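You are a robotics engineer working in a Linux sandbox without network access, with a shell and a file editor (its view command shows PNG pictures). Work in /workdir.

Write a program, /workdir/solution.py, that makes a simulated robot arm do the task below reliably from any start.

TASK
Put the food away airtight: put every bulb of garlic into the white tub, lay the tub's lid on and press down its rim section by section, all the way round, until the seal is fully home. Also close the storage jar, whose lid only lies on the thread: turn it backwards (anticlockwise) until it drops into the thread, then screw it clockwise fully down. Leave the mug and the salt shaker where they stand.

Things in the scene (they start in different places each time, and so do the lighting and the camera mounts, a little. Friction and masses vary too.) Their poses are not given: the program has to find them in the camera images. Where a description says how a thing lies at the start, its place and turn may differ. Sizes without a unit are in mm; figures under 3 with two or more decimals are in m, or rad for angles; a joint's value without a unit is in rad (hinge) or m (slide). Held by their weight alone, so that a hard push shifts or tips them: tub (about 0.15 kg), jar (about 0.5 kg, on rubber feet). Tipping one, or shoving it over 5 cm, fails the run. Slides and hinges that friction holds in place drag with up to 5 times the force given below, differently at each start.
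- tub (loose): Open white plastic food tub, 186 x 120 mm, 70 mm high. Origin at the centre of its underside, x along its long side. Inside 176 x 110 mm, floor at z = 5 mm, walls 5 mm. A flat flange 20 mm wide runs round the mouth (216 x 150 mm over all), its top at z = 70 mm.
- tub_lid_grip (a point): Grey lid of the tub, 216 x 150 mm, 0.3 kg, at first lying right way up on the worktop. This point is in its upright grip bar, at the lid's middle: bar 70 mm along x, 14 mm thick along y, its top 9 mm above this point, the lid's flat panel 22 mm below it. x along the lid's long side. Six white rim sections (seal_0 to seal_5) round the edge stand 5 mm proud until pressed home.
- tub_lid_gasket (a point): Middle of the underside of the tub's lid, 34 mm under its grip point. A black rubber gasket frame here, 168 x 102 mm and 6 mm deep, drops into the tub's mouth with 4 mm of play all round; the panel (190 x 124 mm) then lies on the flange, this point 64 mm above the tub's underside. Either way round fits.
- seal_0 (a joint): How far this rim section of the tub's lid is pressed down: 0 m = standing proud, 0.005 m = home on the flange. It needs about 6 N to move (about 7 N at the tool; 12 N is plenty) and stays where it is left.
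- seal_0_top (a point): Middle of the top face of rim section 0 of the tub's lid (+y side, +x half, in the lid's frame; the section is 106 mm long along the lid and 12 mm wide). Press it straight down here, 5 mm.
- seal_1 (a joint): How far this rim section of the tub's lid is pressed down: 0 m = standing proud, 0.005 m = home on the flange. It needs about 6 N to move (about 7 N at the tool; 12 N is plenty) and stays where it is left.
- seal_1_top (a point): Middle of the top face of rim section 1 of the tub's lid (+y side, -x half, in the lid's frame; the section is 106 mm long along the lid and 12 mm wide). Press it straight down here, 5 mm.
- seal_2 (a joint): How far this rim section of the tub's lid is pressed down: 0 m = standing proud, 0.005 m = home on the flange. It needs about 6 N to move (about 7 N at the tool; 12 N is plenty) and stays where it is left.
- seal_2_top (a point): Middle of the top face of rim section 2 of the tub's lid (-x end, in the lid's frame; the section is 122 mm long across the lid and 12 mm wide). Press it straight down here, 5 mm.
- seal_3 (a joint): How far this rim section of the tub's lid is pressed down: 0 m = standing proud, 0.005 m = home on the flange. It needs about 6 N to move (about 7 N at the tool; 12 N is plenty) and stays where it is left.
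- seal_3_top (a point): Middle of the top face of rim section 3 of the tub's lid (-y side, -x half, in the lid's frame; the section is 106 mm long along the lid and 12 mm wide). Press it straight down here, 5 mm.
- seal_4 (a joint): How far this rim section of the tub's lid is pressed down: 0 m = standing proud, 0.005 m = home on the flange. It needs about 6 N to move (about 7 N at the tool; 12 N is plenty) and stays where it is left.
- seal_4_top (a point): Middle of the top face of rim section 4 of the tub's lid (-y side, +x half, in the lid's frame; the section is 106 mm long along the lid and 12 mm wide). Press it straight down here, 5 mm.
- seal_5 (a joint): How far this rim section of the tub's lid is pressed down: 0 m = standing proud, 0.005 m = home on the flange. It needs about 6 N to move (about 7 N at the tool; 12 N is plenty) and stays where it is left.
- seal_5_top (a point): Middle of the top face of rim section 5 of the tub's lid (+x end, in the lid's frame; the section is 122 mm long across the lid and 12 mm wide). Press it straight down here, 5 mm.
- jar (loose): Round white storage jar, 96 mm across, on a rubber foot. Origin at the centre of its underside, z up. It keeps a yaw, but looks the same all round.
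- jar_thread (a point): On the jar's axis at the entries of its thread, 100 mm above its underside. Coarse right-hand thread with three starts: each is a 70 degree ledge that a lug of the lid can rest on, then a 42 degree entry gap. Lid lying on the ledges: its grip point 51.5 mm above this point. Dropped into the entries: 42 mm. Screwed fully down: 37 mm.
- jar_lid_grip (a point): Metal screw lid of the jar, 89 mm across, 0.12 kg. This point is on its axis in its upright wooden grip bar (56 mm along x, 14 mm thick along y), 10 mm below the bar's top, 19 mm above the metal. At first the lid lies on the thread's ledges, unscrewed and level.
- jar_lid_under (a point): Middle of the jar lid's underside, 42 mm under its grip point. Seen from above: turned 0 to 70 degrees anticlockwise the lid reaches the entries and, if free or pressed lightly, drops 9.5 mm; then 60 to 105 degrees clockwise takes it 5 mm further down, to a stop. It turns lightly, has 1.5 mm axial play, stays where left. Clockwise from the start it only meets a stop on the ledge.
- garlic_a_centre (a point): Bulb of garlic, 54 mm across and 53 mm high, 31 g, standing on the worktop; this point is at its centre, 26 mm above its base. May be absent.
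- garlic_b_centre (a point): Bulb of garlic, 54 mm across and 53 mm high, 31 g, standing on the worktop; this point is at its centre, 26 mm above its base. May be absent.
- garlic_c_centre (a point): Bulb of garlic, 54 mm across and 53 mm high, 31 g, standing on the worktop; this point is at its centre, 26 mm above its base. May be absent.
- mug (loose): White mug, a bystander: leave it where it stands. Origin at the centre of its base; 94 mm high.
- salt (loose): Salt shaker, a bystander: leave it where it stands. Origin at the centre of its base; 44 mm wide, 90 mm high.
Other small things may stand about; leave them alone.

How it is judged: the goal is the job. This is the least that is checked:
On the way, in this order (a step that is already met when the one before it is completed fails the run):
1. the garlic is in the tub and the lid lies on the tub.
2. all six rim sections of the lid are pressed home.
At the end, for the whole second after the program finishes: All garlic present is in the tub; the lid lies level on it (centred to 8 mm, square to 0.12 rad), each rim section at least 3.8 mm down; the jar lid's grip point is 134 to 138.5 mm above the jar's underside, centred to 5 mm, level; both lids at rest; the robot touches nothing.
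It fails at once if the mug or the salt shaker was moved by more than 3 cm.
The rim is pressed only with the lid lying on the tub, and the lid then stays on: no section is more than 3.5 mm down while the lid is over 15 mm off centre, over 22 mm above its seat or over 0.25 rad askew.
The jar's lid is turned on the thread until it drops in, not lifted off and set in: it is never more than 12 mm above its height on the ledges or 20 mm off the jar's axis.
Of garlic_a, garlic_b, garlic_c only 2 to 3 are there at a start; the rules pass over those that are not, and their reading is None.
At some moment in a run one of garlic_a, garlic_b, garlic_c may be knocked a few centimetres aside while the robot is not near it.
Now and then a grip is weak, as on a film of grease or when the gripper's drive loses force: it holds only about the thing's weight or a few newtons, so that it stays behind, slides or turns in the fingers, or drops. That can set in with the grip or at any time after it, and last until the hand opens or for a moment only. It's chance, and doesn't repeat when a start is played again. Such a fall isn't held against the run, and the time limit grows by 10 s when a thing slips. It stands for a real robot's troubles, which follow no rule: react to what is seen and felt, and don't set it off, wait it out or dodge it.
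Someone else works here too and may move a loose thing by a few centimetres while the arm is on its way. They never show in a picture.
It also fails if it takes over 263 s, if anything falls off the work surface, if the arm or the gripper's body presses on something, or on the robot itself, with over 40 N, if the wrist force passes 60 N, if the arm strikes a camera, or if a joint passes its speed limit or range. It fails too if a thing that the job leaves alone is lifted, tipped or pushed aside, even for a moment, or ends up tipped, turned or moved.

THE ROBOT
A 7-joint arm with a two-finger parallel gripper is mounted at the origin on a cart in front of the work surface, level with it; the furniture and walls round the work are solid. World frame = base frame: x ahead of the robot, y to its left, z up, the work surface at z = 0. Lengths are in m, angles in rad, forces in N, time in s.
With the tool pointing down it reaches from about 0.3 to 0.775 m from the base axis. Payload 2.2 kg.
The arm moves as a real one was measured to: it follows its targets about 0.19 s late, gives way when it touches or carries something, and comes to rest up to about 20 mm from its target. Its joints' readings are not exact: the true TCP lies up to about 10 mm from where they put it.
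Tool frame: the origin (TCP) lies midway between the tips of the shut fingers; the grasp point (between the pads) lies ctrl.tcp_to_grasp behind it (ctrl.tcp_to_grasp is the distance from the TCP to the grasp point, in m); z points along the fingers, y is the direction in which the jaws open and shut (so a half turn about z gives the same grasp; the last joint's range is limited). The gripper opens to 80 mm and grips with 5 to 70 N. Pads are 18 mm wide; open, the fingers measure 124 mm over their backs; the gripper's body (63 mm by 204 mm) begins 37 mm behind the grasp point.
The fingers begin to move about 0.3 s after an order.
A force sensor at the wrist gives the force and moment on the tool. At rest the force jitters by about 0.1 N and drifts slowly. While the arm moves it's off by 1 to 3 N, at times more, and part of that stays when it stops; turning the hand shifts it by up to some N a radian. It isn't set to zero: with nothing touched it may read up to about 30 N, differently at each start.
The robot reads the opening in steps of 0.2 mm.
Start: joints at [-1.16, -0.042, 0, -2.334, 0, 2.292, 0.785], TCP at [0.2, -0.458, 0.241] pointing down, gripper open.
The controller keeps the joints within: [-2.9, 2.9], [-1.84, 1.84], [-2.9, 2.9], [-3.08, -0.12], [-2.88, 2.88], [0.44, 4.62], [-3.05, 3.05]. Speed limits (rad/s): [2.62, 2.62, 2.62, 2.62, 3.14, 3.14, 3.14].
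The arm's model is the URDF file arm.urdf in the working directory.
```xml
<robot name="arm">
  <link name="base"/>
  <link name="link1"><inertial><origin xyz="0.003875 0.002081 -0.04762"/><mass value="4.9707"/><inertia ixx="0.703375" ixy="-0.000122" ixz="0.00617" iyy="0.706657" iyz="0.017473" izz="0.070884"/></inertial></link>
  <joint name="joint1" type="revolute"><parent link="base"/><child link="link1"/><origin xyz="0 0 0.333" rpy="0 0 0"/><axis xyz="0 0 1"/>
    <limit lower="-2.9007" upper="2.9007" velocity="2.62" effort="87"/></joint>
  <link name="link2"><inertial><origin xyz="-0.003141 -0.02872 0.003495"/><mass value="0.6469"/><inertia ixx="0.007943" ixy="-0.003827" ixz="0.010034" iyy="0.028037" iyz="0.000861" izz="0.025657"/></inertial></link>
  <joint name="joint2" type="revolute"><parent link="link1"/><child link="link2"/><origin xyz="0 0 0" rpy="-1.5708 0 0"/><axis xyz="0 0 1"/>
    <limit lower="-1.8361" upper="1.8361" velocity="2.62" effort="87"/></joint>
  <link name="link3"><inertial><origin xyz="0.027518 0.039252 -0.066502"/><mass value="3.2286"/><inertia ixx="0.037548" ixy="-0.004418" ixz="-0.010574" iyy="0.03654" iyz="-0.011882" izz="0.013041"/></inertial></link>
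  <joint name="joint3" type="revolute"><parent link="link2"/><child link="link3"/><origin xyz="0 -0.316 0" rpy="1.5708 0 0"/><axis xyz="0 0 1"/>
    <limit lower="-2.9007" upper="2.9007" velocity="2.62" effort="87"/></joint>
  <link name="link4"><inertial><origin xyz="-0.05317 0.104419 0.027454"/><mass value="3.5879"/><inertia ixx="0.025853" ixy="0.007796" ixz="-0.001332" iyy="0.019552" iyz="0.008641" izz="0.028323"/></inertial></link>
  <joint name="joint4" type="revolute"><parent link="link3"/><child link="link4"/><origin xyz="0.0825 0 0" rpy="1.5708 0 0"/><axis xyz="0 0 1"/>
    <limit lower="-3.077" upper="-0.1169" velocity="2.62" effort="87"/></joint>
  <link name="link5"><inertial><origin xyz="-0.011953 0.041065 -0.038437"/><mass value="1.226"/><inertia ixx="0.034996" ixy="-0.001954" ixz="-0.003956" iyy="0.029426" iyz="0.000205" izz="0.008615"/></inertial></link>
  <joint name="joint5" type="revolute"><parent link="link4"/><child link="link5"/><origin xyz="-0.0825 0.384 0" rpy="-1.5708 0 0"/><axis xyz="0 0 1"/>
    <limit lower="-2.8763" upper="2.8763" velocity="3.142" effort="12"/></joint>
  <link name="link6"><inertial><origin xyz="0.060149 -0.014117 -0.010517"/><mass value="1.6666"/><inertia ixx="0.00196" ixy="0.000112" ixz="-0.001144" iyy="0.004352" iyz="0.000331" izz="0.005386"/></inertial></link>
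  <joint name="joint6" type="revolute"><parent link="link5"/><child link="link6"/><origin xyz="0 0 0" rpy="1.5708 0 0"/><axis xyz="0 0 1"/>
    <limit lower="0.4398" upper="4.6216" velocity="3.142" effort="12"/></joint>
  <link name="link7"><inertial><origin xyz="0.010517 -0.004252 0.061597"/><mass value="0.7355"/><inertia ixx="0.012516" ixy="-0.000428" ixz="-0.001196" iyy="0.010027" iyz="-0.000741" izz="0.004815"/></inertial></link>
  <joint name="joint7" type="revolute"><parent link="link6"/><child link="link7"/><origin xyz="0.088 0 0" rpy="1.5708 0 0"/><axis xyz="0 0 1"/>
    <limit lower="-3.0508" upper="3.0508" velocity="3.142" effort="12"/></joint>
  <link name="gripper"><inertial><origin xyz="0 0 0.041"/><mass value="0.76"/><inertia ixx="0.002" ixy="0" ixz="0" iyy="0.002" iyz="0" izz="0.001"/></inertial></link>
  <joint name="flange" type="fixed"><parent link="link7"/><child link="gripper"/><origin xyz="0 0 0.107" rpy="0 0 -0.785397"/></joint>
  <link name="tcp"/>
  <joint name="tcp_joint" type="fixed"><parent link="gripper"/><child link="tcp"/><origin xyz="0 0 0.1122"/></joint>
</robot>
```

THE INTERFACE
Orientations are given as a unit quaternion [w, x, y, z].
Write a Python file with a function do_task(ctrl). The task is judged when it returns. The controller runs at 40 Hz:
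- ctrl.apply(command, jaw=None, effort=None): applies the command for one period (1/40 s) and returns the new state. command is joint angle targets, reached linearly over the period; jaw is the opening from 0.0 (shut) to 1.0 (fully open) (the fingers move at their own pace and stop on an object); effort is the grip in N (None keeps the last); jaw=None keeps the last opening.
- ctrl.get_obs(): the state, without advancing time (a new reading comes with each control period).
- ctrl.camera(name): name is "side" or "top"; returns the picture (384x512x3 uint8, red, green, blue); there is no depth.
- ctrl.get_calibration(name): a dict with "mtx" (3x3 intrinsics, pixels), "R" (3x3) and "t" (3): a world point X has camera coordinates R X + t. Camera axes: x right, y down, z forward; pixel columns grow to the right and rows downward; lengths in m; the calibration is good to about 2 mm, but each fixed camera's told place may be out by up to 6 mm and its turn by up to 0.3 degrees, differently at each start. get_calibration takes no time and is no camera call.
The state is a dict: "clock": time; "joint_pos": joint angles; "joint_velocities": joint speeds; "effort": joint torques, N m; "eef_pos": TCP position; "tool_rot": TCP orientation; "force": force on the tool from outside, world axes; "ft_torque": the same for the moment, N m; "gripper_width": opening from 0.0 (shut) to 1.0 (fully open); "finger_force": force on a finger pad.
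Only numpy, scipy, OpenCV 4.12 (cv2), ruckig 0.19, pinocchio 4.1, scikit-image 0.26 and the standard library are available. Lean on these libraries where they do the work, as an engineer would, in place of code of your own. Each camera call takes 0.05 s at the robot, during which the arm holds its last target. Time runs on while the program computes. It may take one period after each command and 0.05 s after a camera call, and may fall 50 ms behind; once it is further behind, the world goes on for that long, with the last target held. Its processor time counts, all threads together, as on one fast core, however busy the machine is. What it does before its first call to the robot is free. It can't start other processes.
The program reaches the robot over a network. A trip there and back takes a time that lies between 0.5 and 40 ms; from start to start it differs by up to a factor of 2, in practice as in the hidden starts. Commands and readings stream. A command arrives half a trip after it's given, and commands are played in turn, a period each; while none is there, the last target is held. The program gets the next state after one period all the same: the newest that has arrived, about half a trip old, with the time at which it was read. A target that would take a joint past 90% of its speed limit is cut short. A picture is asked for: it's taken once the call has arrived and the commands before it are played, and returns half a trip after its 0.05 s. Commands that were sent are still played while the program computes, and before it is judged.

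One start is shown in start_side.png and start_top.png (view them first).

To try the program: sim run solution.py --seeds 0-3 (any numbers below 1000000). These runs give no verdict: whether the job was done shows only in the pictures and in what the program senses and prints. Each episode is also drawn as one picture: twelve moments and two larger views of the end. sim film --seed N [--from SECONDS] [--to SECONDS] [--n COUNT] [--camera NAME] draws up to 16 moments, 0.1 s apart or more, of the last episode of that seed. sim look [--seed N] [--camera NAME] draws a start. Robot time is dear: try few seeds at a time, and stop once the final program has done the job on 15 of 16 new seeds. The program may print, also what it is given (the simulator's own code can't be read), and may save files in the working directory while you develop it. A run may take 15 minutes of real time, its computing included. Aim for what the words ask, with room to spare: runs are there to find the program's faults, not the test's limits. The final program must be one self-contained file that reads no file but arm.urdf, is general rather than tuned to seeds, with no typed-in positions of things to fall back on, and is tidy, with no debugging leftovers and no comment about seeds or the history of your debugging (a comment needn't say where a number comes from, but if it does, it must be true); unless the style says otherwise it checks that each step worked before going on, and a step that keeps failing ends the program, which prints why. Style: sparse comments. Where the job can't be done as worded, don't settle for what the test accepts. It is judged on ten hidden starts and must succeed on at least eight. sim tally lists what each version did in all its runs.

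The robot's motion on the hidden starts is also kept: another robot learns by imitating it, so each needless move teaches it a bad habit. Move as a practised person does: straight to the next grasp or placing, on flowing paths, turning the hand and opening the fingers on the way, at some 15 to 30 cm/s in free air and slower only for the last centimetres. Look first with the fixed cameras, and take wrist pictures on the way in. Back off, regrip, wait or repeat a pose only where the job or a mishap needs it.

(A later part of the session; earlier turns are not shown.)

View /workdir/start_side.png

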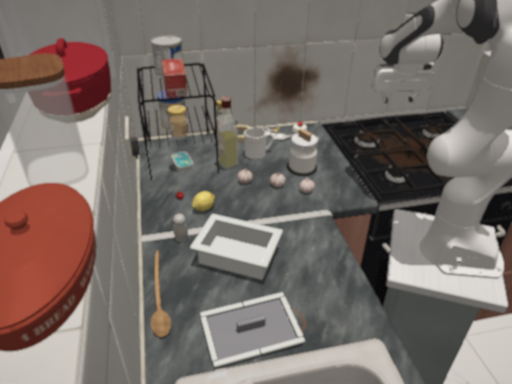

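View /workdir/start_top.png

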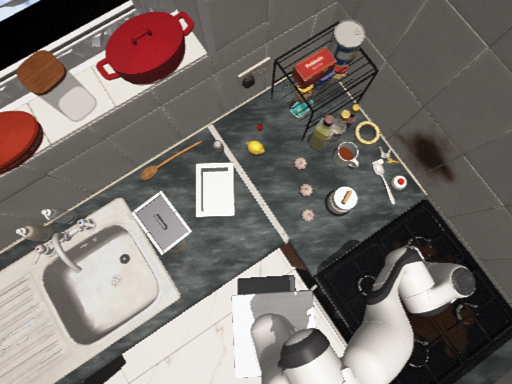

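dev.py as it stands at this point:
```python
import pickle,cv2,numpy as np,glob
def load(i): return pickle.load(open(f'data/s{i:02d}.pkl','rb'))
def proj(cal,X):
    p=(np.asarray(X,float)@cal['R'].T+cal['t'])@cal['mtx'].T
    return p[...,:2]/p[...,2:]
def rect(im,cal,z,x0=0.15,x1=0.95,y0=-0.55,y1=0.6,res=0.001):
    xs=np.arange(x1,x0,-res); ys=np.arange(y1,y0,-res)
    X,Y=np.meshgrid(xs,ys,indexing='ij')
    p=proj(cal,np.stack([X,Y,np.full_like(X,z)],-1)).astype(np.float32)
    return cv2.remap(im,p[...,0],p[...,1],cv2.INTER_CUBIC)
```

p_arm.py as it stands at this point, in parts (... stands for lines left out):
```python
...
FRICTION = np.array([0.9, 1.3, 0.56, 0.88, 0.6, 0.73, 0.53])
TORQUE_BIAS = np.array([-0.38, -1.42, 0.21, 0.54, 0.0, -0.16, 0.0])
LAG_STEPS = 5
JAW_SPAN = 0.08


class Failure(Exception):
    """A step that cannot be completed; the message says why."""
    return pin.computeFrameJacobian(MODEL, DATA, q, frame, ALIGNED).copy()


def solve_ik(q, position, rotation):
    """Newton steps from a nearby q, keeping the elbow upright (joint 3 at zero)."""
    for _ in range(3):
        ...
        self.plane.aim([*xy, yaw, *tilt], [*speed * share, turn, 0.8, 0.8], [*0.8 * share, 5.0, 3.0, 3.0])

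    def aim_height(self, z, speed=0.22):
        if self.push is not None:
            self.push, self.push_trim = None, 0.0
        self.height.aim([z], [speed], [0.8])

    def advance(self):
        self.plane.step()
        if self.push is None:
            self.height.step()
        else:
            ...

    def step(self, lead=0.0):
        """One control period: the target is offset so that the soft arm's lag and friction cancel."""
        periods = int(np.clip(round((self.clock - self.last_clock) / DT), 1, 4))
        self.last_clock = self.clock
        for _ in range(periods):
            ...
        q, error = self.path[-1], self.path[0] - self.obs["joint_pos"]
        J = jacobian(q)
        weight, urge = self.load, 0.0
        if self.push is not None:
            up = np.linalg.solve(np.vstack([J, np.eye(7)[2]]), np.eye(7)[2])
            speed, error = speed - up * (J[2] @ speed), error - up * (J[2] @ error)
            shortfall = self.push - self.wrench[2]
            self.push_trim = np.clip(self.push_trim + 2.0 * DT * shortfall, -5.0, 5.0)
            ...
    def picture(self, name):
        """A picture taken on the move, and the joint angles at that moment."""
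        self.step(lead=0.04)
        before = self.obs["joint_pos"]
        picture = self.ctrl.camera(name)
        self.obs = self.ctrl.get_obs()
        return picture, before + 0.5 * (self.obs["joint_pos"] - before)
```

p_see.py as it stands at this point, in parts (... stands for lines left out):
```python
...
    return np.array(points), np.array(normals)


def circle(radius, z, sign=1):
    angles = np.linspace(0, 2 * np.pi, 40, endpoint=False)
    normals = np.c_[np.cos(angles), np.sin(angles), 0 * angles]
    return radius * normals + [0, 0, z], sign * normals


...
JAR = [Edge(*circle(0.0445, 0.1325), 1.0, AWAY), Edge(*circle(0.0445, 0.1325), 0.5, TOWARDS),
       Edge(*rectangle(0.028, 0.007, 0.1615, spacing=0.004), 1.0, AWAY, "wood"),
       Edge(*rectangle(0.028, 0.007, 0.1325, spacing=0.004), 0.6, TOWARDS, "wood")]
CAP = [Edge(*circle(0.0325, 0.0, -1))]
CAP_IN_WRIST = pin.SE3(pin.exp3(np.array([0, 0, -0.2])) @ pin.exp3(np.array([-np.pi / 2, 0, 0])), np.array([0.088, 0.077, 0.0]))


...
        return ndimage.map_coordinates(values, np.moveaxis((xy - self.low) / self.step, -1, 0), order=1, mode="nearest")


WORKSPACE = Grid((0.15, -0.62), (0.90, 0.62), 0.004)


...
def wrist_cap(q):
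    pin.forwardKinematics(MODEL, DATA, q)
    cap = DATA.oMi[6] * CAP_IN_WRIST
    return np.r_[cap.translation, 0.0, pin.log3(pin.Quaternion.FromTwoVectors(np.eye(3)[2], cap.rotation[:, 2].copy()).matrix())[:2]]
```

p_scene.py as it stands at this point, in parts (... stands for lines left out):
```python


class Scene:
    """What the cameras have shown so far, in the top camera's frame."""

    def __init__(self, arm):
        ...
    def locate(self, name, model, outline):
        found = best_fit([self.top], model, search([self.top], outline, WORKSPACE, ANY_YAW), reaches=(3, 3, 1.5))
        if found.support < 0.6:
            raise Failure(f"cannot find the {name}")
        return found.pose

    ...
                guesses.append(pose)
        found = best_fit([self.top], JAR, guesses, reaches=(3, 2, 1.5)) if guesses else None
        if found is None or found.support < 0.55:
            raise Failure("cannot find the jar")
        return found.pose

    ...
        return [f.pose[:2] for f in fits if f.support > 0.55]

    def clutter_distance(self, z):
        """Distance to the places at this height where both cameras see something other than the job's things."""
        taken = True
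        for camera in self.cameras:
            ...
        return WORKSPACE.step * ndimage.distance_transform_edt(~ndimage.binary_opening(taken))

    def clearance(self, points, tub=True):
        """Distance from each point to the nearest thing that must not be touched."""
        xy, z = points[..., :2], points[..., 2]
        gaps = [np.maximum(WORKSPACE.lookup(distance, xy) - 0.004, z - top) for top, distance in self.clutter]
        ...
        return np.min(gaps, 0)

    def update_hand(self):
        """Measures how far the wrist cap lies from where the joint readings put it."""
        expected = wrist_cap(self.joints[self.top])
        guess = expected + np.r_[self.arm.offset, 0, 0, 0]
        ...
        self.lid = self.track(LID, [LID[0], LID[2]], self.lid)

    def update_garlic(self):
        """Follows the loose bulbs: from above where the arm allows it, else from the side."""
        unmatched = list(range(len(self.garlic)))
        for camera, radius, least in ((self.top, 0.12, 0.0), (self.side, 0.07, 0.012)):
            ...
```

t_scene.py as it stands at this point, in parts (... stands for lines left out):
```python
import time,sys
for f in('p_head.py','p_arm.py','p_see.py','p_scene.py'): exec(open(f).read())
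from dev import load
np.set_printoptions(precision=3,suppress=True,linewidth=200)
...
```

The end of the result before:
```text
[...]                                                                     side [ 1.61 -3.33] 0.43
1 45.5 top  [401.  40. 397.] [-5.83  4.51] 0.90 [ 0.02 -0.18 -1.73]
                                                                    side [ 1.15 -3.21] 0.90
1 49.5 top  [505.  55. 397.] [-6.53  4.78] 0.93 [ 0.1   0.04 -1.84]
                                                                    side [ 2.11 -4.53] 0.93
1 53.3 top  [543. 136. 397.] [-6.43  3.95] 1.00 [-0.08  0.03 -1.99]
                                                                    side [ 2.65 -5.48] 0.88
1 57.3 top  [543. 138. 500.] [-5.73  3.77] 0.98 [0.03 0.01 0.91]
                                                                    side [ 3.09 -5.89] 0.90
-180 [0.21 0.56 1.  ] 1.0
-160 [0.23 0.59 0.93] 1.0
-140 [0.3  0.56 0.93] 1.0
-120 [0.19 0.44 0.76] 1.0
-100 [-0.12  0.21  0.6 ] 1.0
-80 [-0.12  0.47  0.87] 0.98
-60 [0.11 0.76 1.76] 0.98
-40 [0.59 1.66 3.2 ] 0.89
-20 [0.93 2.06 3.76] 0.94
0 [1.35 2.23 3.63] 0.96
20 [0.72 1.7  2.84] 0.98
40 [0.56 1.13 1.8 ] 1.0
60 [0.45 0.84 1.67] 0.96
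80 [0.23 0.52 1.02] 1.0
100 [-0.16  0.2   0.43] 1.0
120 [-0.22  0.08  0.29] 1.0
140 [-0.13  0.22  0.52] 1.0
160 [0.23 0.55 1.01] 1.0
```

```bash
cd /workdir; python - <<'E'
s=open('p_arm.py').read()
s=s.replace('''        before = self.obs["joint_pos"]
        picture = self.ctrl.camera(name)
        self.obs = self.ctrl.get_obs()
        return picture, before + 0.5 * (self.obs["joint_pos"] - before)
''','''        before = self.obs
        picture = self.ctrl.camera(name)
        self.obs = self.ctrl.get_obs()
        share = 1 - CAMERA_TIME / max(self.clock - before["clock"], CAMERA_TIME)
        return picture, before["joint_pos"] + share * (self.obs["joint_pos"] - before["joint_pos"])
''').replace("JAW_SPAN = 0.08\n","JAW_SPAN = 0.08\nCAMERA_TIME = 0.05\n")
s=s.replace("""        periods = int(np.clip(round((self.clock - self.last_clock) / DT), 1, 4))""","""        periods = int(np.clip(round((self.clock - self.last_clock) / DT), 1, 5))""")
s=s.replace("turn=1.6","turn=1.8")
s=s.replace('''        if self.push is not None:
            self.push, self.push_trim = None, 0.0
        self.height.aim([z], [speed], [0.8])
''','''        self.push, self.push_trim = None, 0.0
        self.height.aim([z], [speed], [0.8])

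    def halt(self):
        self.plane.hold([*self.plane.pos[:2], self.yaw, *self.plane.pos[3:]])
''')
s=s.replace('''def solve_ik''','''def tool_position(q):
    pin.forwardKinematics(MODEL, DATA, q)
    return pin.updateFramePlacement(MODEL, DATA, TCP).translation.copy()


def solve_ik''')
open('p_arm.py','w').write(s)

s=open('p_see.py').read()
s=s.replace("def circle(radius, z, sign=1):","def circle(radius, z, sign=1, stretch=1.0):").replace("return radius * normals + [0, 0, z], sign * normals","return radius * normals * [stretch, 1, 1] + [0, 0, z], sign * normals")
s=s.replace("CAP = [Edge(*circle(0.0325, 0.0, -1))]","JAR_FROM_SIDE = JAR + [Edge(*circle(0.048, 0.006), 2.0, (0.3, np.inf))]\nCAP = [Edge(*circle(0.0327, 0.0, -1, stretch=1.035))]").replace("[0.088, 0.077, 0.0]","[0.088, 0.0735, 0.0]")
s=s.replace('''    return np.r_[cap.translation, 0.0, pin.log3(''','''    return np.r_[cap.translation, q[0], pin.log3(''')
s=s.replace("WORKSPACE = Grid((0.15, -0.62), (0.90, 0.62), 0.004)","WORKSPACE, COARSE_WORKSPACE = (Grid((0.15, -0.62), (0.90, 0.62), step) for step in (0.004, 0.006))")
open('p_see.py','w').write(s)
E
cat > p_scene.py <<'E'


FLANGE_TOP, LID_SEAT = 0.070, 0.064
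GARLIC_Z, GARLIC_RADIUS = 0.021, 0.027
GARLIC = [Edge(*circle(0.0235, GARLIC_Z))]
TUB_OUTLINE, LID_OUTLINE = [TUB[0], TUB[2]], [LID[0], LID[2]]
ANY_YAW = np.linspace(0, np.pi, 24, endpoint=False)


def distance(a, b):
    return np.linalg.norm(np.asarray(a)[:2] - np.asarray(b)[:2])


def disc(radius):
    n = int(radius) + 1
    return np.clip(radius + 0.5 - np.hypot(*np.mgrid[-n:n + 1, -n:n + 1]), 0, 1).astype(np.float32)


def pink_patches(camera, hidden, redness, least=0.45):
    """Centres of the round pink patches of a garlic bulb's size."""
    pink = ramp(camera.redness, redness - 0.018, redness + 0.018) * (1 - ramp(camera.redness, 0.24, 0.30))
    pink *= (1 - ramp(camera.yellowness, 0.10, 0.16)) * ramp(camera.grey / camera.balance[0], 0.7, 1.0) * (1 - hidden)
    pink = camera.rectify(pink.astype(np.float32), WORKSPACE, GARLIC_Z)
    core, wide = (disc(r / WORKSPACE.step) for r in (0.023, 0.046))
    inside, around = (cv2.filter2D(pink, -1, k) for k in (core, wide))
    score = inside / core.sum() - (around - inside) / (wide.sum() - core.sum())
    found = []
    for cell in peak_local_max(score * WORKSPACE.in_reach, min_distance=8, threshold_abs=least, exclude_border=False):
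        xy = WORKSPACE.xy[tuple(cell)]
        window = tuple(slice(max(i - 12, 0), i + 13) for i in cell)
        for _ in range(3):
            mass = pink[window] * (np.linalg.norm(WORKSPACE.xy[window] - xy, axis=2) < 0.032)
            xy = np.tensordot(mass, WORKSPACE.xy[window], 2) / mass.sum()
        found.append(xy)
    return found


class Scene:
    """What the cameras have shown so far, in the top camera's frame."""

    def __init__(self, arm):
        self.arm = arm
        self.top = Camera(arm.ctrl.get_calibration("top"), 1.5)
        self.side = Camera(arm.ctrl.get_calibration("side"), 2.2)
        self.joints, self.fresh, self.clutter = {}, [], []
        self.shoot(self.top, self.side)
        self.tub = self.locate("tub", TUB, TUB_OUTLINE)
        self.lid = self.locate("tub's lid", LID, LID_OUTLINE)
        points, pixels = [], []
        for model, pose, z in ((TUB, self.tub, FLANGE_TOP), (LID, self.lid, RIM_TOP)):
            from_side = fit([self.side], model, pose, reaches=(6, 4, 2, 1.5)).pose
            points.append(place(pose, corners(0.108, 0.075, z)))
            pixels.append(self.side.project(place(from_side, corners(0.108, 0.075, z))))
        align(self.side, np.vstack(points), np.vstack(pixels))
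        self.locate_jar()
        self.garlic = self.loose_garlic()
        self.clutter = [(top, self.clutter_distance(z)) for z, top in ((0.03, 0.06), (0.08, 0.095))]

    def shoot(self, *cameras):
        self.fresh = cameras
        for camera in cameras:
            picture, self.joints[camera] = self.arm.picture("top" if camera is self.top else "side")
            camera.load(picture)
            camera.hide_arm(arm_capsules(self.joints[camera], self.arm.offset))

    def locate(self, name, model, outline):
        found = best_fit([self.top], model, search([self.top], outline, COARSE_WORKSPACE, ANY_YAW), reaches=(4, 3, 1.5))
        if found.support < 0.6:
            raise Failure(f"cannot find the {name}")
        return found.pose

    def locate_jar(self):
        guesses = []
        for pose in search([self.top], JAR[:1], WORKSPACE, [0.0], count=8):
            patch = Grid(pose[:2] - 0.036, pose[:2] + 0.036, 0.002)
            moments = cv2.moments(ramp(self.top.rectify(self.top.wood, patch, 0.155), 70, 100))
            if 100 < moments["m00"] < 600:
                pose[3] = 0.5 * np.arctan2(2 * moments["mu11"], moments["mu02"] - moments["mu20"])
                guesses.append(pose)
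        found = best_fit([self.top], JAR, guesses, reaches=(3, 2, 1.5)) if guesses else None
        if found is None or found.support < 0.55:
            raise Failure("cannot find the jar")
        self.jar = found.pose
        self.jar_from_side = fit([self.side], JAR_FROM_SIDE, self.jar, reaches=(4, 3, 1.5))

    def locate_fallen_lid(self):
        """The lid may lie on the worktop, on the tub, or lean from one to the other."""
        guesses = []
        for z in (0.0, 0.035, LID_SEAT):
            for pose in search(self.fresh, LID_OUTLINE, COARSE_WORKSPACE, ANY_YAW, z, count=2):
                guesses.append(pose)
                for axis in rot_z(pose[3]).T[:2] if z else ():
                    guesses += [pose + np.r_[0, 0, 0, 0, lean * axis[:2]] for lean in (-0.35, 0.35)]
        found = best_fit(self.fresh, LID, guesses, spread=(0.05, 0.05, 0.05, 0.5, 0.5, 0.5), reaches=(7, 5, 3, 2, 1.5))
        print("  fallen", found)
        if found.support < 0.5:
            raise Failure("cannot find the tub's lid right way up")
        self.lid = found.pose

    def tub_silhouette(self, camera):
        body = np.vstack([corners(0.108, 0.075, FLANGE_TOP), corners(0.093, 0.060, 0.0)])
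        return camera.silhouette(place(self.tub, body), np.zeros_like(camera.hidden))

    def in_tub_frame(self, points):
        return (points - self.tub[:3]) @ orientation(self.tub)

    def loose_garlic(self):
        """The bulbs outside the tub that show from above."""
        patches = pink_patches(self.top, np.maximum(self.top.hidden, self.tub_silhouette(self.top)), 0.09)
        if self.clutter:
            patches = [xy for xy in patches if WORKSPACE.lookup(self.clutter[1][1], xy[None])[0] > 0.005]
        fits = [fit([self.top], GARLIC, np.r_[xy, 0, 0, 0, 0], (0.005, 0.005, 0, 0, 0, 0), (2, 1.5)) for xy in patches]
        return [f.pose[:2] for f in fits if f.support > 0.55 and f.seen > 0.6]

    def loose_garlic_from_side(self):
        hidden = np.maximum(self.side.hidden, self.tub_silhouette(self.side))
        return [xy for xy in pink_patches(self.side, hidden, 0.06)
                if self.side.sample(hidden, self.side.project(GARLIC[0].points + [*xy, 0])[None]).mean() < 0.05]

    def stowed_garlic(self):
        """Where along the tub the bulbs in it lie."""
        hidden = np.maximum(self.top.hidden, 1 - self.tub_silhouette(self.top))
        return [self.in_tub_frame(np.r_[xy, 0])[0] for xy in pink_patches(self.top, hidden, 0.085, least=0.25)]

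    def clutter_distance(self, z):
        """Distance to the places at this height where both cameras see something other than the job's things."""
        taken = True
        for camera in (self.top, self.side):
            known = camera.silhouette(place(self.lid, corners(0.108, 0.075, 0.0, 0.02)), camera.hidden.copy())
            if camera is self.top:
                known = np.maximum(known, self.tub_silhouette(camera))
            for xy in self.garlic:
                camera.silhouette(corners(0.026, 0.026, 0.005, 0.05) + [*xy, 0], known)
            something = (camera.grey > 1.4 * camera.balance[0]) | (camera.redness > 0.035) | (camera.yellowness > 0.1)
            something = something * (1 - cv2.dilate(known, np.ones((3, 3))))
            taken = taken & (camera.rectify(something, WORKSPACE, z) > 0.5)
        return WORKSPACE.step * ndimage.distance_transform_edt(~ndimage.binary_opening(taken))

    def clearance(self, points, tub=True):
        """Distance from each point to the nearest thing that must not be touched."""
        xy, z = points[..., :2], points[..., 2]
        gaps = [np.maximum(WORKSPACE.lookup(gap, xy) - 0.004, z - top) for top, gap in self.clutter]
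        gaps.append(np.maximum(np.linalg.norm(xy - self.jar[:2], axis=-1) - 0.052, z - 0.15))
        if tub:
            gaps.append(np.max(np.abs(self.in_tub_frame(points)) - [0.108, 0.075, FLANGE_TOP], -1))
        return np.min(gaps, 0)

    def update_hand(self):
        """Measures how far the wrist cap lies from where the joint readings put it."""
        expected = wrist_cap(self.joints[self.top])
        guess = expected + np.r_[self.arm.offset, 0, 0, 0]
        for reaches in ((3, 2, 1.5), (7, 5, 3, 2, 1.5)):
            found = fit([self.top], CAP, guess, (0.01, 0.01, 0, 0, 0, 0), reaches, masked=False)
            if found.support > 0.6:
                self.arm.offset = found.pose[:3] - expected[:3]
                break
        print("  hand", round(self.arm.clock, 2), (1e3 * self.arm.offset).round(1), round(found.support, 2))

    def track(self, model, outline, pose, least=0.002):
        """The thing's pose in the latest pictures; the old one unless they show that it has moved."""
        found = fit(self.fresh, model, pose)
        if found.seen < 0.25:
            return pose
        if found.support < 0.7:
            nearby = Grid(pose[:2] - 0.17, pose[:2] + 0.17, 0.005)
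            guesses = search(self.fresh, outline, nearby, pose[3] + np.linspace(-0.36, 0.36, 7), pose[2], count=1)
            other = best_fit(self.fresh, model, guesses, reaches=(3, 3, 1.5))
            if other.support * other.seen > 1.2 * found.support * found.seen and distance(other.pose, pose) < 0.09:
                found = other
        print("  track", round(self.arm.clock, 2), "tub" if model is TUB else "lid", (1e3 * (found.pose - pose))[:4].round(1), round(found.support, 2), round(found.seen, 2))
        shift = distance(found.pose, pose) + 0.05 * abs(found.pose[3] - pose[3])
        return found.pose if found.support > 0.6 and shift > least else pose

    def update_tub(self):
        self.tub = self.track(TUB, TUB_OUTLINE, self.tub)

    def update_lid(self, least=0.002):
        self.lid = self.track(LID, LID_OUTLINE, self.lid, least)

    def jar_is_in_place(self):
        before = self.jar_from_side
        now = fit([self.side], JAR_FROM_SIDE, before.pose, reaches=(4, 3, 1.5))
        print("  jar", (1e3 * (now.pose - before.pose))[:4].round(1), round(before.support, 2), round(now.support, 2), round(now.seen, 2))
        return distance(now.pose, before.pose) < 0.009 and now.support > 0.55 * before.support

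    def update_garlic(self):
        """Follows the loose bulbs: from above where the arm allows it, else from the side."""
        unmatched = set(range(len(self.garlic)))
        views = [(self.loose_garlic, 0.12, 0.0), (self.loose_garlic_from_side, 0.08, 0.012)]
        for detect, radius, least in views[:len(self.fresh)]:
            matched = [xy for i, xy in enumerate(self.garlic) if i not in unmatched]
            seen = {k: xy for k, xy in enumerate(detect()) if all(distance(xy, other) > 0.03 for other in matched)}
            for gap, i, k in sorted((distance(xy, self.garlic[i]), i, k) for i in unmatched for k, xy in seen.items()):
                if gap < radius and i in unmatched and k in seen:
                    unmatched.remove(i)
                    xy = seen.pop(k)
                    if gap > 0.003:
                        print("  garlic", round(self.arm.clock, 2), least, i, (1e3 * (xy - self.garlic[i])).round(1))
                    if gap > least:
                        self.garlic[i] = xy
E
cat > p_task.py <<'E'


ATTEMPTS = 4
WRIST_LIMIT = 2.9
BAR = 0.014
JAR_METAL, JAR_METAL_SHUT = 0.1325, 0.118
SEALS = np.array([[0.053, 0.0665], [-0.053, 0.0665], [-0.0995, 0], [-0.053, -0.0665], [0.053, -0.0665], [0.0995, 0]])
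MAX_PRESS = 38.0

# Points on the hand's body and on its open fingers, in the tool frame about the grasp point.
HAND_BODY = np.array([[side * x, y, z] for x, z in ((0.026, -0.037), (0.032, -0.06), (0.0, -0.037))
                      for side in (-1, 1) for y in np.linspace(-0.102, 0.102, 13)])
FINGERS = np.array([[x, side * y, z] for y, z in ((0.04, 0.005), (0.05, 0.005), (0.062, -0.025))
                    for side in (-1, 1) for x in (-0.01, 0.01)])


def always():
    return True


def wrist_angle(xy, yaw):
    return np.arctan2(xy[1], xy[0]) - yaw + np.pi / 4


class Job:
    def __init__(self, ctrl):
        self.arm = Arm(ctrl)
        self.scene = Scene(self.arm)
        self.grasp_depth = ctrl.tcp_to_grasp
        self.garlic_count = len(self.scene.garlic)
        if self.garlic_count not in (2, 3):
            raise Failure(f"expected two or three bulbs of garlic but see {self.garlic_count}")
        self.stowed = []

    # Moves

    def nearest_yaw(self, xy, yaw):
        start = self.arm.plane.goal[2]
        options = start + wrap(yaw - start) + np.pi * np.array([0, -1, 1])
        return min((y for y in options if abs(wrist_angle(xy, y)) < WRIST_LIMIT - 0.2), key=lambda y: abs(y - start))

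    def rise(self, z, clear, ok=always):
        """Starts up to z and returns at the height from which a sideways move may blend in."""
        arm = self.arm
        arm.aim_height(z)
        arm.run(lambda: arm.height.pos[0] >= clear or not ok())

    def approach(self, target, update, floor, ok=always, early_look=True, lead=0.25):
        """Travels to target() = (xy, yaw, tilt) and starts down towards the floor height.

        Pictures are taken on the way in, and update() revises the target from them.
        """
        arm, scene = self.arm, self.scene
        travel_z = arm.height.goal[0]
        arm.aim_plane(*target())
        if early_look and arm.plane.time_left > 1.0:
            arm.run(lambda: arm.plane.time_left < 0.9)
            scene.shoot(scene.top)
            update()
            arm.aim_plane(*target())
        for _ in range(ATTEMPTS):
            if not arm.run(lambda: arm.plane.time_left < 0.45 or not ok()) or not ok():
                return False
            arm.aim_height(floor, 0.17)
            arm.run(lambda: arm.plane.time_left <= lead)
            scene.shoot(scene.side, scene.top)
            scene.update_hand()
            arm.step()
            if update() is False or not ok():
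                return False
            goal = arm.plane.goal
            arm.aim_plane(*target())
            if distance(arm.plane.goal, goal) < 0.01 and np.abs(arm.plane.goal - goal).max() < 0.15:
                return True
            arm.plane.aim_back = None
            arm.aim_plane(goal[:2], goal[2], goal[3:])
            self.rise(travel_z, travel_z - 0.025)
            arm.aim_plane(*target())
        return False

    def lower(self, z, jaws, effort=None, force=8.0):
        """Goes down to z, ordering the jaws so that they move on arrival; False if something is in the way."""
        arm = self.arm
        arm.tare()
        arm.aim_height(z, 0.16)

        def blocked():
            return arm.wrench[2] > force

        arm.run(lambda: blocked() or arm.height.time_left < 0.25)
        if not blocked():
            arm.set_jaws(jaws, effort)
            arm.run(blocked, 0.35)
        if blocked():
            arm.height.hold([arm.position[2]])
            return False
        return True

    def touch(self, z, above, below, force=3.0, speed=0.03):
        """Comes to rest on a surface expected between z + above and z - below; False if it is not there."""
        arm = self.arm
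        arm.tare()
        if arm.height.pos[0] > z + above + 0.004:
            arm.aim_height(z + above - 0.001, 0.17)
            arm.run(lambda: arm.height.time_left < 0.17 or arm.wrench[2] > 7)
        if arm.wrench[2] <= 7:
            arm.aim_height(z - below - 0.004, speed)
            arm.run(lambda: arm.wrench[2] > force + 1 or arm.height.time_left == 0)
        if arm.wrench[2] <= force + 1:
            return False
        arm.push = force
        return arm.position[2] < z + above + 0.003

    def feel_height(self, z):
        """The fingertips are known to be at this height: corrects the hand's offset with it."""
        arm = self.arm
        change = z - arm.position[2]
        arm.offset[2] = arm.eased_offset[2] = arm.eased_offset[2] + change
        arm.height.hold(arm.height.pos + change)

    def await_grip(self, low, high):
        """Waits for the closing jaws to stop; True if they stop between these widths."""
        arm, widths = self.arm, deque(maxlen=3)

        def stopped():
            widths.append(arm.width)
            return arm.width < low or len(widths) == 3 and arm.width < high and np.ptp(widths) < 0.0005

        return arm.run(stopped, 1.5) and arm.width >= low

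    def release(self, width):
        arm = self.arm
        free = min(arm.width + 0.004, width - 0.002)
        arm.set_jaws(width)
        arm.run(lambda: arm.width > free, 1.0)

    def look_from_aside(self, xy, side):
        """Swings the arm out of the top camera's line to xy, to the left (1) or right (-1), and takes pictures."""
        arm = self.arm
        arm.load = 0.0
        self.rise(0.21, 0.17)
        bearing = np.arctan2(xy[1], xy[0]) + (0.6 if side > 0 else -0.75)
        spot = 0.42 * np.array([np.cos(bearing), np.sin(bearing)])
        arm.aim_plane(spot, self.nearest_yaw(spot, arm.plane.goal[2]))
        arm.run(lambda: arm.plane.time_left == 0)
        self.scene.shoot(self.scene.side, self.scene.top)

    # Jar

    def close_jar(self):
        arm, scene = self.arm, self.scene
        for attempt in range(ATTEMPTS):
            if attempt:
                self.release(0.06)
                self.look_from_aside(scene.jar, -1)
                scene.locate_jar()
            if self.grip_jar_lid() and self.screw_jar_lid():
                self.feel_height(JAR_METAL_SHUT)
                arm.aim_height(arm.height.pos[0])
                self.release(JAW_SPAN)
                self.rise(0.175, 0.14)
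                return
        raise Failure("the jar's lid would not screw down")

    def grip_jar_lid(self):
        arm, scene = self.arm, self.scene
        xy = scene.jar[:2]
        yaw = scene.jar[3] + np.pi * np.round((wrist_angle(xy, scene.jar[3]) - 0.1) / np.pi)
        arm.set_jaws(0.042)
        if not self.approach(lambda: (xy, yaw), scene.jar_is_in_place, 0.172, early_look=False):
            return False
        if not self.touch(JAR_METAL, 0.008, 0.026):
            return False
        arm.set_jaws(0.0, 35)
        print("jar touch", arm.clock, arm.position[2])
        self.feel_height(JAR_METAL)
        scene.shoot(scene.top)
        scene.update_hand()
        return self.await_grip(BAR - 0.003, BAR + 0.002)

    def twist(self, angle, done, speed):
        """Turns the jar's lid until done(angle turned), gripping afresh if it slips or the wrist runs out of travel."""
        arm, turned = self.arm, 0.0
        xy = arm.plane.goal[:2]

        def slipped():
            return arm.width > BAR + 0.004

        for _ in range(ATTEMPTS):
            start, wrist = arm.yaw, arm.obs["joint_pos"][6]
            way = np.clip(angle - turned, wrist - WRIST_LIMIT, wrist + WRIST_LIMIT)
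            arm.aim_plane(xy, start + way, turn=speed)
            while arm.plane.time_left > 0 and not slipped():
                arm.step()
                if done(abs(turned + arm.yaw - start)):
                    return True
            if way == angle - turned and not slipped():
                return False
            print("regrip", arm.clock, arm.width)
            turned += arm.yaw - start
            arm.halt()
            if slipped():
                turned -= 0.4 * np.sign(angle)
                self.release(0.04)
            else:
                self.release(JAW_SPAN)
                arm.aim_height(arm.position[2] + 0.005)
                arm.run(lambda: arm.width > 0.07, 1.0)
                arm.aim_plane(xy, arm.yaw - np.pi * np.sign(angle))
                arm.run(lambda: arm.plane.time_left == 0)
                self.touch(arm.position[2] - 0.005, 0.005, 0.012)
            arm.set_jaws(0.0)
            self.await_grip(BAR - 0.003, BAR + 0.002)
            arm.zero[5] += arm.wrench[5]
        return False

    def stop_detector(self):
        """A test, given the angle turned, for the lid's drag rising sharply as it does at a stop."""
        drags = []

        def at_stop(turned):
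            if turned > 0.05:
                drags.append(abs(self.arm.wrench[5]))
            return len(drags) > 6 and min(drags[-3:]) > min(np.median(drags[:-3]) + 0.07, 0.3)

        return at_stop

    def screw_jar_lid(self):
        arm = self.arm
        arm.zero[5] += arm.wrench[5]
        start, at_stop = arm.position[2], self.stop_detector()
        y0 = arm.yaw
        # A lid that already sits in the entries does not drop; it meets their far end instead.
        self.twist(1.55, lambda turned: start - arm.position[2] > 0.002 or at_stop(turned), 0.8)
        arm.halt()
        arm.pause(0.15)
        if start - arm.position[2] > 0.0015:
            arm.run(lambda: start - arm.position[2] > 0.009, 1.0)
        entry, at_stop, halfway = arm.position[2], self.stop_detector(), []
        print("jar entry", arm.clock, entry - start, arm.yaw - y0)
        y0 = arm.yaw

        def home(turned):
            depth = entry - arm.position[2]
            if depth > 0.0025 and not halfway:
                halfway.append(turned)
            return at_stop(turned) and depth > 0.004 or bool(halfway) and turned > halfway[0] + 0.7

        reached = self.twist(-2.5, home, 0.9)
        arm.halt()
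        print("jar end", arm.clock, reached, arm.position[2] - entry, arm.yaw - y0, halfway, arm.wrench[5])
        return reached and entry - arm.position[2] > 0.004

    # Garlic

    def stow_garlic(self):
        arm, scene = self.arm, self.scene
        mishaps = 0
        while scene.garlic:
            merits = [self.plan_garlic_grasp(i)[2] - 0.02 * distance(xy, arm.position) for i, xy in enumerate(scene.garlic)]
            index = int(np.argmax(merits))
            if self.pick_garlic(index) and self.put_garlic(scene.garlic.pop(index)):
                continue
            print("garlic mishap", arm.clock, arm.width)
            mishaps += 1
            if mishaps > ATTEMPTS + 1:
                raise Failure("the garlic could not be got into the tub")
            self.count_garlic()

    def count_garlic(self):
        """Finds every bulb again, in the tub or out of it."""
        arm, scene = self.arm, self.scene
        if arm.position[2] < 0.06:
            self.release(JAW_SPAN)
        for xy, side in ((scene.tub, 1), (scene.tub - [0, 0.2, 0, 0, 0, 0], -1)):
            self.look_from_aside(xy, side)
            scene.update_tub()
            scene.garlic, self.stowed = scene.loose_garlic(), scene.stowed_garlic()
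            print("count", scene.garlic, self.stowed)
            if scene.garlic or len(self.stowed) >= self.garlic_count:
                return
        raise Failure("a bulb of garlic is neither in the tub nor in sight")

    def plan_garlic_grasp(self, index):
        """The yaw and tilt that keep the hand clear of the bulb's neighbours with the least turning, and their merit."""
        scene, xy = self.scene, self.scene.garlic[index]
        yaws = [self.nearest_yaw(xy, yaw) for yaw in ANY_YAW]
        options = [(yaw, lean * rot_z(yaw)[:2, 1]) for yaw in yaws for lean in (0.0, -0.35, 0.35)]
        points = np.array([np.vstack([HAND_BODY, FINGERS]) @ tool_rotation(*option).T for option in options]) + [*xy, 0.026]
        gaps = scene.clearance(points)
        for other in scene.garlic[:index] + scene.garlic[index + 1:]:
            gaps = np.minimum(gaps, np.linalg.norm(points - [*other, GARLIC_Z], axis=-1) - GARLIC_RADIUS + 0.006)
        turning = [abs(yaw - self.arm.plane.pos[2]) + abs(wrap(yaw - scene.tub[3])) + 6 * np.linalg.norm(tilt)
                   for yaw, tilt in options]
        merit = np.minimum(gaps.min(1), 0.014) - 0.002 * np.array(turning)
        return *options[merit.argmax()], merit.max()

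    def pick_garlic(self, index):
        arm, scene = self.arm, self.scene
        yaw, tilt, _ = self.plan_garlic_grasp(index)
        print("grasp", arm.clock, scene.garlic[index], yaw, tilt, _)

        def update():
            nonlocal yaw, tilt
            bulb, tub = scene.garlic[index], scene.tub
            scene.update_tub()
            scene.update_garlic()
            if max(distance(bulb, scene.garlic[index]), distance(tub, scene.tub)) > 0.006:
                yaw, tilt, _ = self.plan_garlic_grasp(index)

        def target():
            return scene.garlic[index] + self.grasp_depth * tool_rotation(yaw, tilt)[:2, 2], yaw, tilt

        arm.set_jaws(JAW_SPAN)
        return (self.approach(target, update, 0.062) and self.lower(0.026 - self.grasp_depth, 0.0, 25)
                and self.await_grip(0.036, 0.066))

    def put_garlic(self, origin):
        arm, scene = self.arm, self.scene
        slots = np.linspace(-1, 1, 11) * (0.055 if self.garlic_count > 2 else 0.04)
        slot = max(slots, key=lambda s: min((abs(s - x) for x in self.stowed), default=abs(s))
                   - 0.05 * distance(place(scene.tub, [s, 0, 0]), origin))

        def holding():
            return arm.width > 0.033

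        def target():
            xy = place(scene.tub, [slot, 0, 0])[:2]
            return xy, self.nearest_yaw(xy, scene.tub[3])

        self.rise(0.13, 0.075, holding)
        if not (holding() and self.approach(target, scene.update_tub, 0.092, holding, early_look=False)):
            return False
        # The fingers fit between the tub's walls only near their tips and barely opened.
        body = HAND_BODY @ tool_rotation(arm.plane.goal[2]).T + [*arm.plane.goal[:2], 0.052]
        z = 0.052 if scene.clearance(body, tub=False).min() > 0.006 else 0.066
        opening = arm.width + 0.006
        lowered = self.lower(z - self.grasp_depth, opening, force=6.0)
        print("put", arm.clock, slot, z, lowered, arm.position[2], arm.width)
        if not holding():
            return False
        self.release(opening)
        self.stowed.append(slot)
        self.rise(0.115, 0.066)
        if not lowered:
            self.count_garlic()
        return True

    # Tub lid

    def lay_lid(self):
        arm, scene = self.arm, self.scene
        for attempt in range(ATTEMPTS):
            held = self.grip_lid()
            if held is not None and self.seat_lid(held):
                return
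            print("lid mishap", arm.clock, arm.width)
            self.release(0.06)
            self.look_from_aside(scene.tub, -1)
            scene.locate_fallen_lid()
            for camera in scene.fresh:
                camera.silhouette(place(scene.lid, corners(0.111, 0.078, 0.006, RIM_TOP)), camera.hidden)
            scene.update_tub()
            if (distance(scene.lid, scene.tub) < 0.005 and abs(wrap(scene.lid[3] - scene.tub[3])) < 0.06
                    and np.abs(scene.lid[4:]).max() < 0.015 and scene.lid[2] < LID_SEAT + 0.002):
                scene.lid = np.r_[scene.lid[:2], LID_SEAT, scene.lid[3], 0, 0]
                return
        raise Failure("the lid could not be laid on the tub")

    def plan_lid_grasp(self):
        """Where on the bar the fingertips go, in the lid's frame: low and central unless the hand's body needs room."""
        scene = self.scene
        options = np.array([[x, 0, z] for x in (0.0, -0.015, 0.015) for z in (0.021, 0.030)])
        body = HAND_BODY * [1, -1, -1] + [0, 0, self.grasp_depth]
        gaps = scene.clearance(place(scene.lid, options[:, None] + body)).min(1)
        print("  lid gaps", gaps.round(3))
        return options[np.argmax(np.minimum(gaps, 0.006) - 0.3 * np.abs(options[:, 0]) - 0.1 * options[:, 2])]

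    def grip_lid(self):
        """Returns where the gripped lid lies from the fingertips, in the frame of the hand's yaw, or None."""
        arm, scene = self.arm, self.scene
        level = np.abs(scene.lid[4:]).max() < 0.02
        grip = self.plan_lid_grasp()

        def update():
            nonlocal grip
            lid, tub = scene.lid, scene.tub
            if level:
                scene.update_lid()
            if distance(scene.lid, scene.tub) > 0.17:
                scene.update_tub()
            if max(distance(lid, scene.lid), distance(tub, scene.tub)) > 0.005:
                grip = self.plan_lid_grasp()

        def target():
            xy = place(scene.lid, grip)[:2]
            return xy, self.nearest_yaw(xy, scene.lid[3]), scene.lid[4:]

        arm.set_jaws(0.045 if level else 0.07)
        if not (self.approach(target, update, scene.lid[2] + 0.058) and self.lower(place(scene.lid, grip)[2], 0.0, 60)
                and self.await_grip(BAR - 0.003, BAR + 0.002)):
            return None
        held = (scene.lid[:3] - arm.position) @ orientation(np.r_[0, 0, 0, arm.plane.goal[2:]])
        print("lid grip", arm.clock, held, arm.width)
        return held * [1, 0, 1]

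    def seat_lid(self, held):
        arm, scene = self.arm, self.scene
        twist, nudge = 0.0, np.zeros(2)

        def holding():
            return BAR - 0.004 < arm.width < BAR + 0.004

        def target():
            yaw = self.nearest_yaw(scene.tub, scene.tub[3] - twist)
            return scene.tub[:2] - (rot_z(yaw) @ held)[:2] + nudge, yaw

        def update():
            nonlocal held, twist
            hand = tool_position(scene.joints[scene.side]) + arm.offset
            guess = np.r_[hand + rot_z(arm.yaw) @ held, arm.yaw + twist, 0, 0]
            found = fit(scene.fresh, LID, guess, (0.004, 0.004, 0.0005, 0.03, 0.02, 0.02), (3, 2, 1.5))
            print("  held", arm.clock, (1e3 * (found.pose - guess)).round(1), round(found.support, 2), round(found.seen, 2))
            if found.support > 0.65:
                held, twist = (found.pose[:3] - hand) @ rot_z(arm.yaw), found.pose[3] - arm.yaw
            for camera in scene.fresh:
                camera.silhouette(place(found.pose, corners(0.113, 0.080, 0.0, RIM_TOP + 0.005)), camera.hidden)
            scene.update_tub()

        end = np.r_[scene.tub[:2], 0.085, scene.lid[3] + wrap(scene.tub[3] - scene.lid[3]), 0, 0]
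        sweep = [place(pose, LID[0].points * [1, 1, 0]) for pose in np.linspace([*scene.lid[:2], 0.085, scene.lid[3], 0, 0], end, 12)]
        carry = 0.095 if scene.clearance(np.array(sweep), tub=False).min() > 0.008 else 0.112
        carry = max(carry, scene.lid[2] + 0.035) + 0.1 * np.linalg.norm(scene.lid[4:])
        arm.load = 3.0
        self.rise(carry - held[2], carry - held[2] - 0.03, holding)
        for attempt in range(ATTEMPTS):
            if not (holding() and self.approach(target, update, 0.083 - held[2], holding, early_look=False, lead=0.0)):
                return False
            arm.run(lambda: arm.plane.time_left < 0.3)
            self.touch(LID_SEAT - held[2], 0.012, 0.004, force=3.5)
            arm.push = 5.0
            arm.pause(0.25)
            gap = arm.position[2] + held[2] - LID_SEAT
            print("lid seat", arm.clock, carry, gap, arm.wrench)
            if not holding():
                return False
            if abs(gap) < 0.0028:
                break
            # The gasket rests on the flange; the moment tells on which side.
            force, moment = arm.wrench[:3], arm.wrench[3:]
            contact = np.array([-moment[1] - SENSOR_HEIGHT * force[0], moment[0] - SENSOR_HEIGHT * force[1]])
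            nudge = nudge - 0.003 * contact / (np.linalg.norm(contact) + 1e-9)
            if attempt == ATTEMPTS - 1:
                return False
            self.rise(0.09 - held[2], 0.08 - held[2], holding)
        scene.lid = np.r_[(arm.position + rot_z(arm.yaw) @ held)[:2], LID_SEAT, arm.yaw + twist, 0, 0]
        arm.load = 0.0
        arm.aim_height(arm.position[2])
        self.release(0.035)
        self.rise(0.12, 0.10)
        return True

    # Seal

    def seal_lid(self):
        arm, scene = self.arm, self.scene
        arm.set_jaws(0.0, 40)
        first = int(np.argmin(place(scene.lid, np.c_[SEALS, np.zeros(6)])[:, 1]))
        needed = 0.0
        for index in np.roll(np.arange(6), -first):
            for _ in range(ATTEMPTS):
                force = self.press_section(SEALS[index], needed)
                self.rise(LID_SEAT + RIM_TOP + 0.014, LID_SEAT + RIM_TOP - 0.001)
                if force:
                    needed = force
                    break
            else:
                raise Failure(f"rim section {index} would not go home")

    def press_section(self, point, needed):
        """Presses one section until it has sunk and stopped; returns the force under which it moved, or None."""
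        arm, scene = self.arm, self.scene
        proud, lid = LID_SEAT + RIM_TOP, scene.lid
        arm.aim_plane(place(lid, [*point, 0])[:2], arm.plane.goal[2])
        arm.run(lambda: arm.plane.time_left < 0.4)
        arm.aim_height(proud + 0.005)
        arm.run(lambda: arm.plane.time_left < 0.1 and arm.width < 0.004, 2.0)
        touched = self.touch(proud, 0.005, 0.008, force=2.5, speed=0.025)
        start = arm.position[2]
        scene.shoot(scene.side)
        scene.update_lid(least=0.007)
        if scene.lid is not lid or not touched:
            print("seal missed", touched, start)
            self.rise(0.125, 0.115)
            return None
        arm.push = max(0.7 * needed, 4.0)
        heights, sliding = deque([start] * 6, maxlen=6), None
        while arm.push < MAX_PRESS:
            arm.step()
            heights.append(arm.position[2])
            sunk = start - heights[-1]
            if sunk > 0.002 and sliding is None:
                sliding = arm.wrench[2]
            if sunk > 0.009:
                return None
            if sunk > 0.004 and np.ptp(heights) < 0.0003 and arm.wrench[2] > sliding + 2:
                print("seal", round(arm.clock, 2), round(1e3 * start, 1), round(1e3 * sunk, 1), round(sliding, 1), round(arm.push, 1))
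                return sliding
            if heights[-3] - heights[-1] < 0.0005:
                arm.push += 20 * DT
        print("seal max", arm.clock, start, sunk)
        return None

    def withdraw(self):
        arm, scene = self.arm, self.scene
        arm.aim_height(0.2)
        arm.run(lambda: arm.height.time_left == 0)
        scene.shoot(scene.side, scene.top)
        scene.update_lid()


def do_task(ctrl):
    try:
        job = Job(ctrl)
        job.close_jar()
        job.stow_garlic()
        job.lay_lid()
        job.seal_lid()
        job.withdraw()
    except Failure as failure:
        print("Stopped:", failure)
E
sed -i '/aim_back/d' p_task.py; sed -i 's/^MAX_PRESS = 38.0/MAX_PRESS = 38.0\nSENSOR_HEIGHT = 0.2/' p_task.py
python - <<'E'
import pickle,numpy as np
for s in(0,1):
    L=pickle.load(open(f'/workdir/logs/r{s}.pkl','rb'))['log']
    W=np.array([np.r_[l['force'],l['ft_torque']] for l in L]); m=np.array([l['push'] is not None and l['push']>6 and l['clock']>34 for l in L])
    d=np.diff(W,axis=0)[m[1:]&m[:-1]]
    print(np.linalg.lstsq(d[:,[1,2]],d[:,3],rcond=None)[0],np.linalg.lstsq(d[:,[0,2]],d[:,4],rcond=None)[0])
E
cat > t_scene.py <<'E'
import time,sys
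for f in('p_head.py','p_arm.py','p_see.py','p_scene.py'): exec(open(f).read())
from dev import load
np.set_printoptions(precision=3,suppress=True,linewidth=200)
class A:
    def __init__(s,d): s.d=d;s.ctrl=s;s.offset=np.zeros(3);s.clock=0
    def get_calibration(s,n): return s.d['cal_'+n]
    def picture(s,n): return s.d[n][0],s.d['obs']['joint_pos']
if __name__=='__main__':
  for i in range(20):
    d=load(i);t0=time.process_time(); sc=Scene(A(d)); t1=time.process_time()
    g=sc.loose_garlic_from_side()
    print(i,'%.2f'%(t1-t0),sc.tub[[0,1,3]],sc.lid[[0,1,3]],sc.jar[[0,1,3]],((sc.jar_from_side.pose-sc.jar)[:2]*1e3).round(),'%.2f'%sc.jar_from_side.support,len(sc.garlic),len(sc.loose_garlic()),np.array([ (1e3*min((x-y for y in sc.garlic),key=np.linalg.norm)).round() for x in g]).ravel())
E
OMP_NUM_THREADS=1 python t_scene.py
```

```text
[0.22149474 0.0084038 ] [-0.22320037  0.0024971 ]
[ 0.23567994 -0.00078464] [-0.22786381 -0.00108542]
0 0.22 [0.442 0.176 2.945] [0.557 0.368 2.481] [ 0.432 -0.243  0.109] [ 3. -9.] 0.70 3 3 [-0.  6. -1.  7. -3. 10.]
1 0.21 [0.435 0.111 0.18 ] [0.512 0.307 2.677] [ 0.386 -0.275 -1.551] [  2. -12.] 0.60 2 2 [ -1.   7.  -4.   8.  54. 227.]
2 0.20 [0.548 0.179 2.978] [0.49  0.405 3.044] [ 0.565 -0.364  0.847] [ 1. 19.] 0.33 3 3 [-2.  5. -0.  8. -2.  8.]
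3 0.21 [0.44  0.014 0.034] [0.421 0.268 2.283] [ 0.505 -0.315 -1.276] [  4. -16.] 0.68 2 2 []
4 0.20 [0.497 0.083 2.968] [0.502 0.346 0.904] [ 0.438 -0.247  1.289] [ 2. -9.] 0.55 3 3 [ 1.  3. -0.  4. -3. 11.]
5 0.21 [0.594 0.115 3.053] [0.419 0.335 1.707] [ 0.459 -0.323  1.225] [  2. -12.] 0.47 3 3 [ 0. -4.  1. -2.  0. -1.]
6 0.20 [ 0.479  0.194 -0.047] [0.487 0.393 2.736] [ 0.456 -0.299 -0.772] [  7. -10.] 0.42 3 3 [-3.  4. -4.  5. -6.  6.]
7 0.20 [0.456 0.079 3.035] [0.523 0.299 2.405] [ 0.479 -0.248  1.03 ] [  4. -13.] 0.45 2 2 [  0.   2.   3. -10.]
8 0.20 [0.443 0.099 0.116] [0.52  0.324 2.711] [ 0.459 -0.256  0.925] [  2. -10.] 0.69 2 2 [-3.  9. -3. 12.]
9 0.21 [0.582 0.131 0.11 ] [0.466 0.379 0.969] [ 0.489 -0.341  0.91 ] [-3. -6.] 0.32 3 3 [-0.  3.  0.  4.  3. -6.]
10 0.20 [0.518 0.01  2.998] [0.424 0.309 2.545] [ 0.518 -0.246  1.478] [  3. -11.] 0.65 2 2 []
11 0.20 [0.547 0.071 2.953] [0.526 0.299 3.024] [ 0.471 -0.359 -1.439] [  1. -15.] 0.59 3 3 [ 1. -9. -8.  7. -7.  7.]
12 0.21 [0.515 0.14  3.009] [0.418 0.381 0.704] [ 0.423 -0.308 -1.512] [  4. -13.] 0.58 3 3 [ 1.  0.  3. -9.  3. -9.]
13 0.21 [0.529 0.056 3.044] [0.572 0.299 2.014] [ 0.527 -0.374 -1.173] [ 3. -7.] 0.67 3 3 [ 3. -9. -1.  6. -0. -1.]
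14 0.21 [0.625 0.164 0.144] [0.473 0.386 0.63 ] [ 0.603 -0.255  0.585] [  5. -10.] 0.44 3 3 [-2.  8. -3.  9. -5.  9.]
15 0.24 [0.483 0.061 2.96 ] [0.442 0.313 2.327] [ 0.448 -0.332 -0.743] [ 9. -5.] 0.36 2 2 [ 1. -7. -2.  3.]
16 0.24 [ 0.572  0.016 -0.061] [0.555 0.32  2.066] [ 0.459 -0.281 -0.887] [  5. -12.] 0.41 3 3 [  1. -11.  -1.   2.  -1.  -2.]
17 0.24 [ 0.492  0.124 -0.056] [0.409 0.344 0.815] [ 0.534 -0.384  1.208] [  0. -12.] 0.62 2 2 [ -2.   5.  -2.   6.  15. 218.]
18 0.23 [0.446 0.183 2.974] [0.539 0.393 0.033] [ 0.518 -0.299  1.468] [  2. -10.] 0.49 2 2 [ 1.  2. -1.  6.]
19 0.22 [0.611 0.227 2.972] [0.486 0.404 0.086] [ 0.392 -0.245  1.418] [  2. -11.] 0.46 2 2 [-2.  6. -3.  6.]
```

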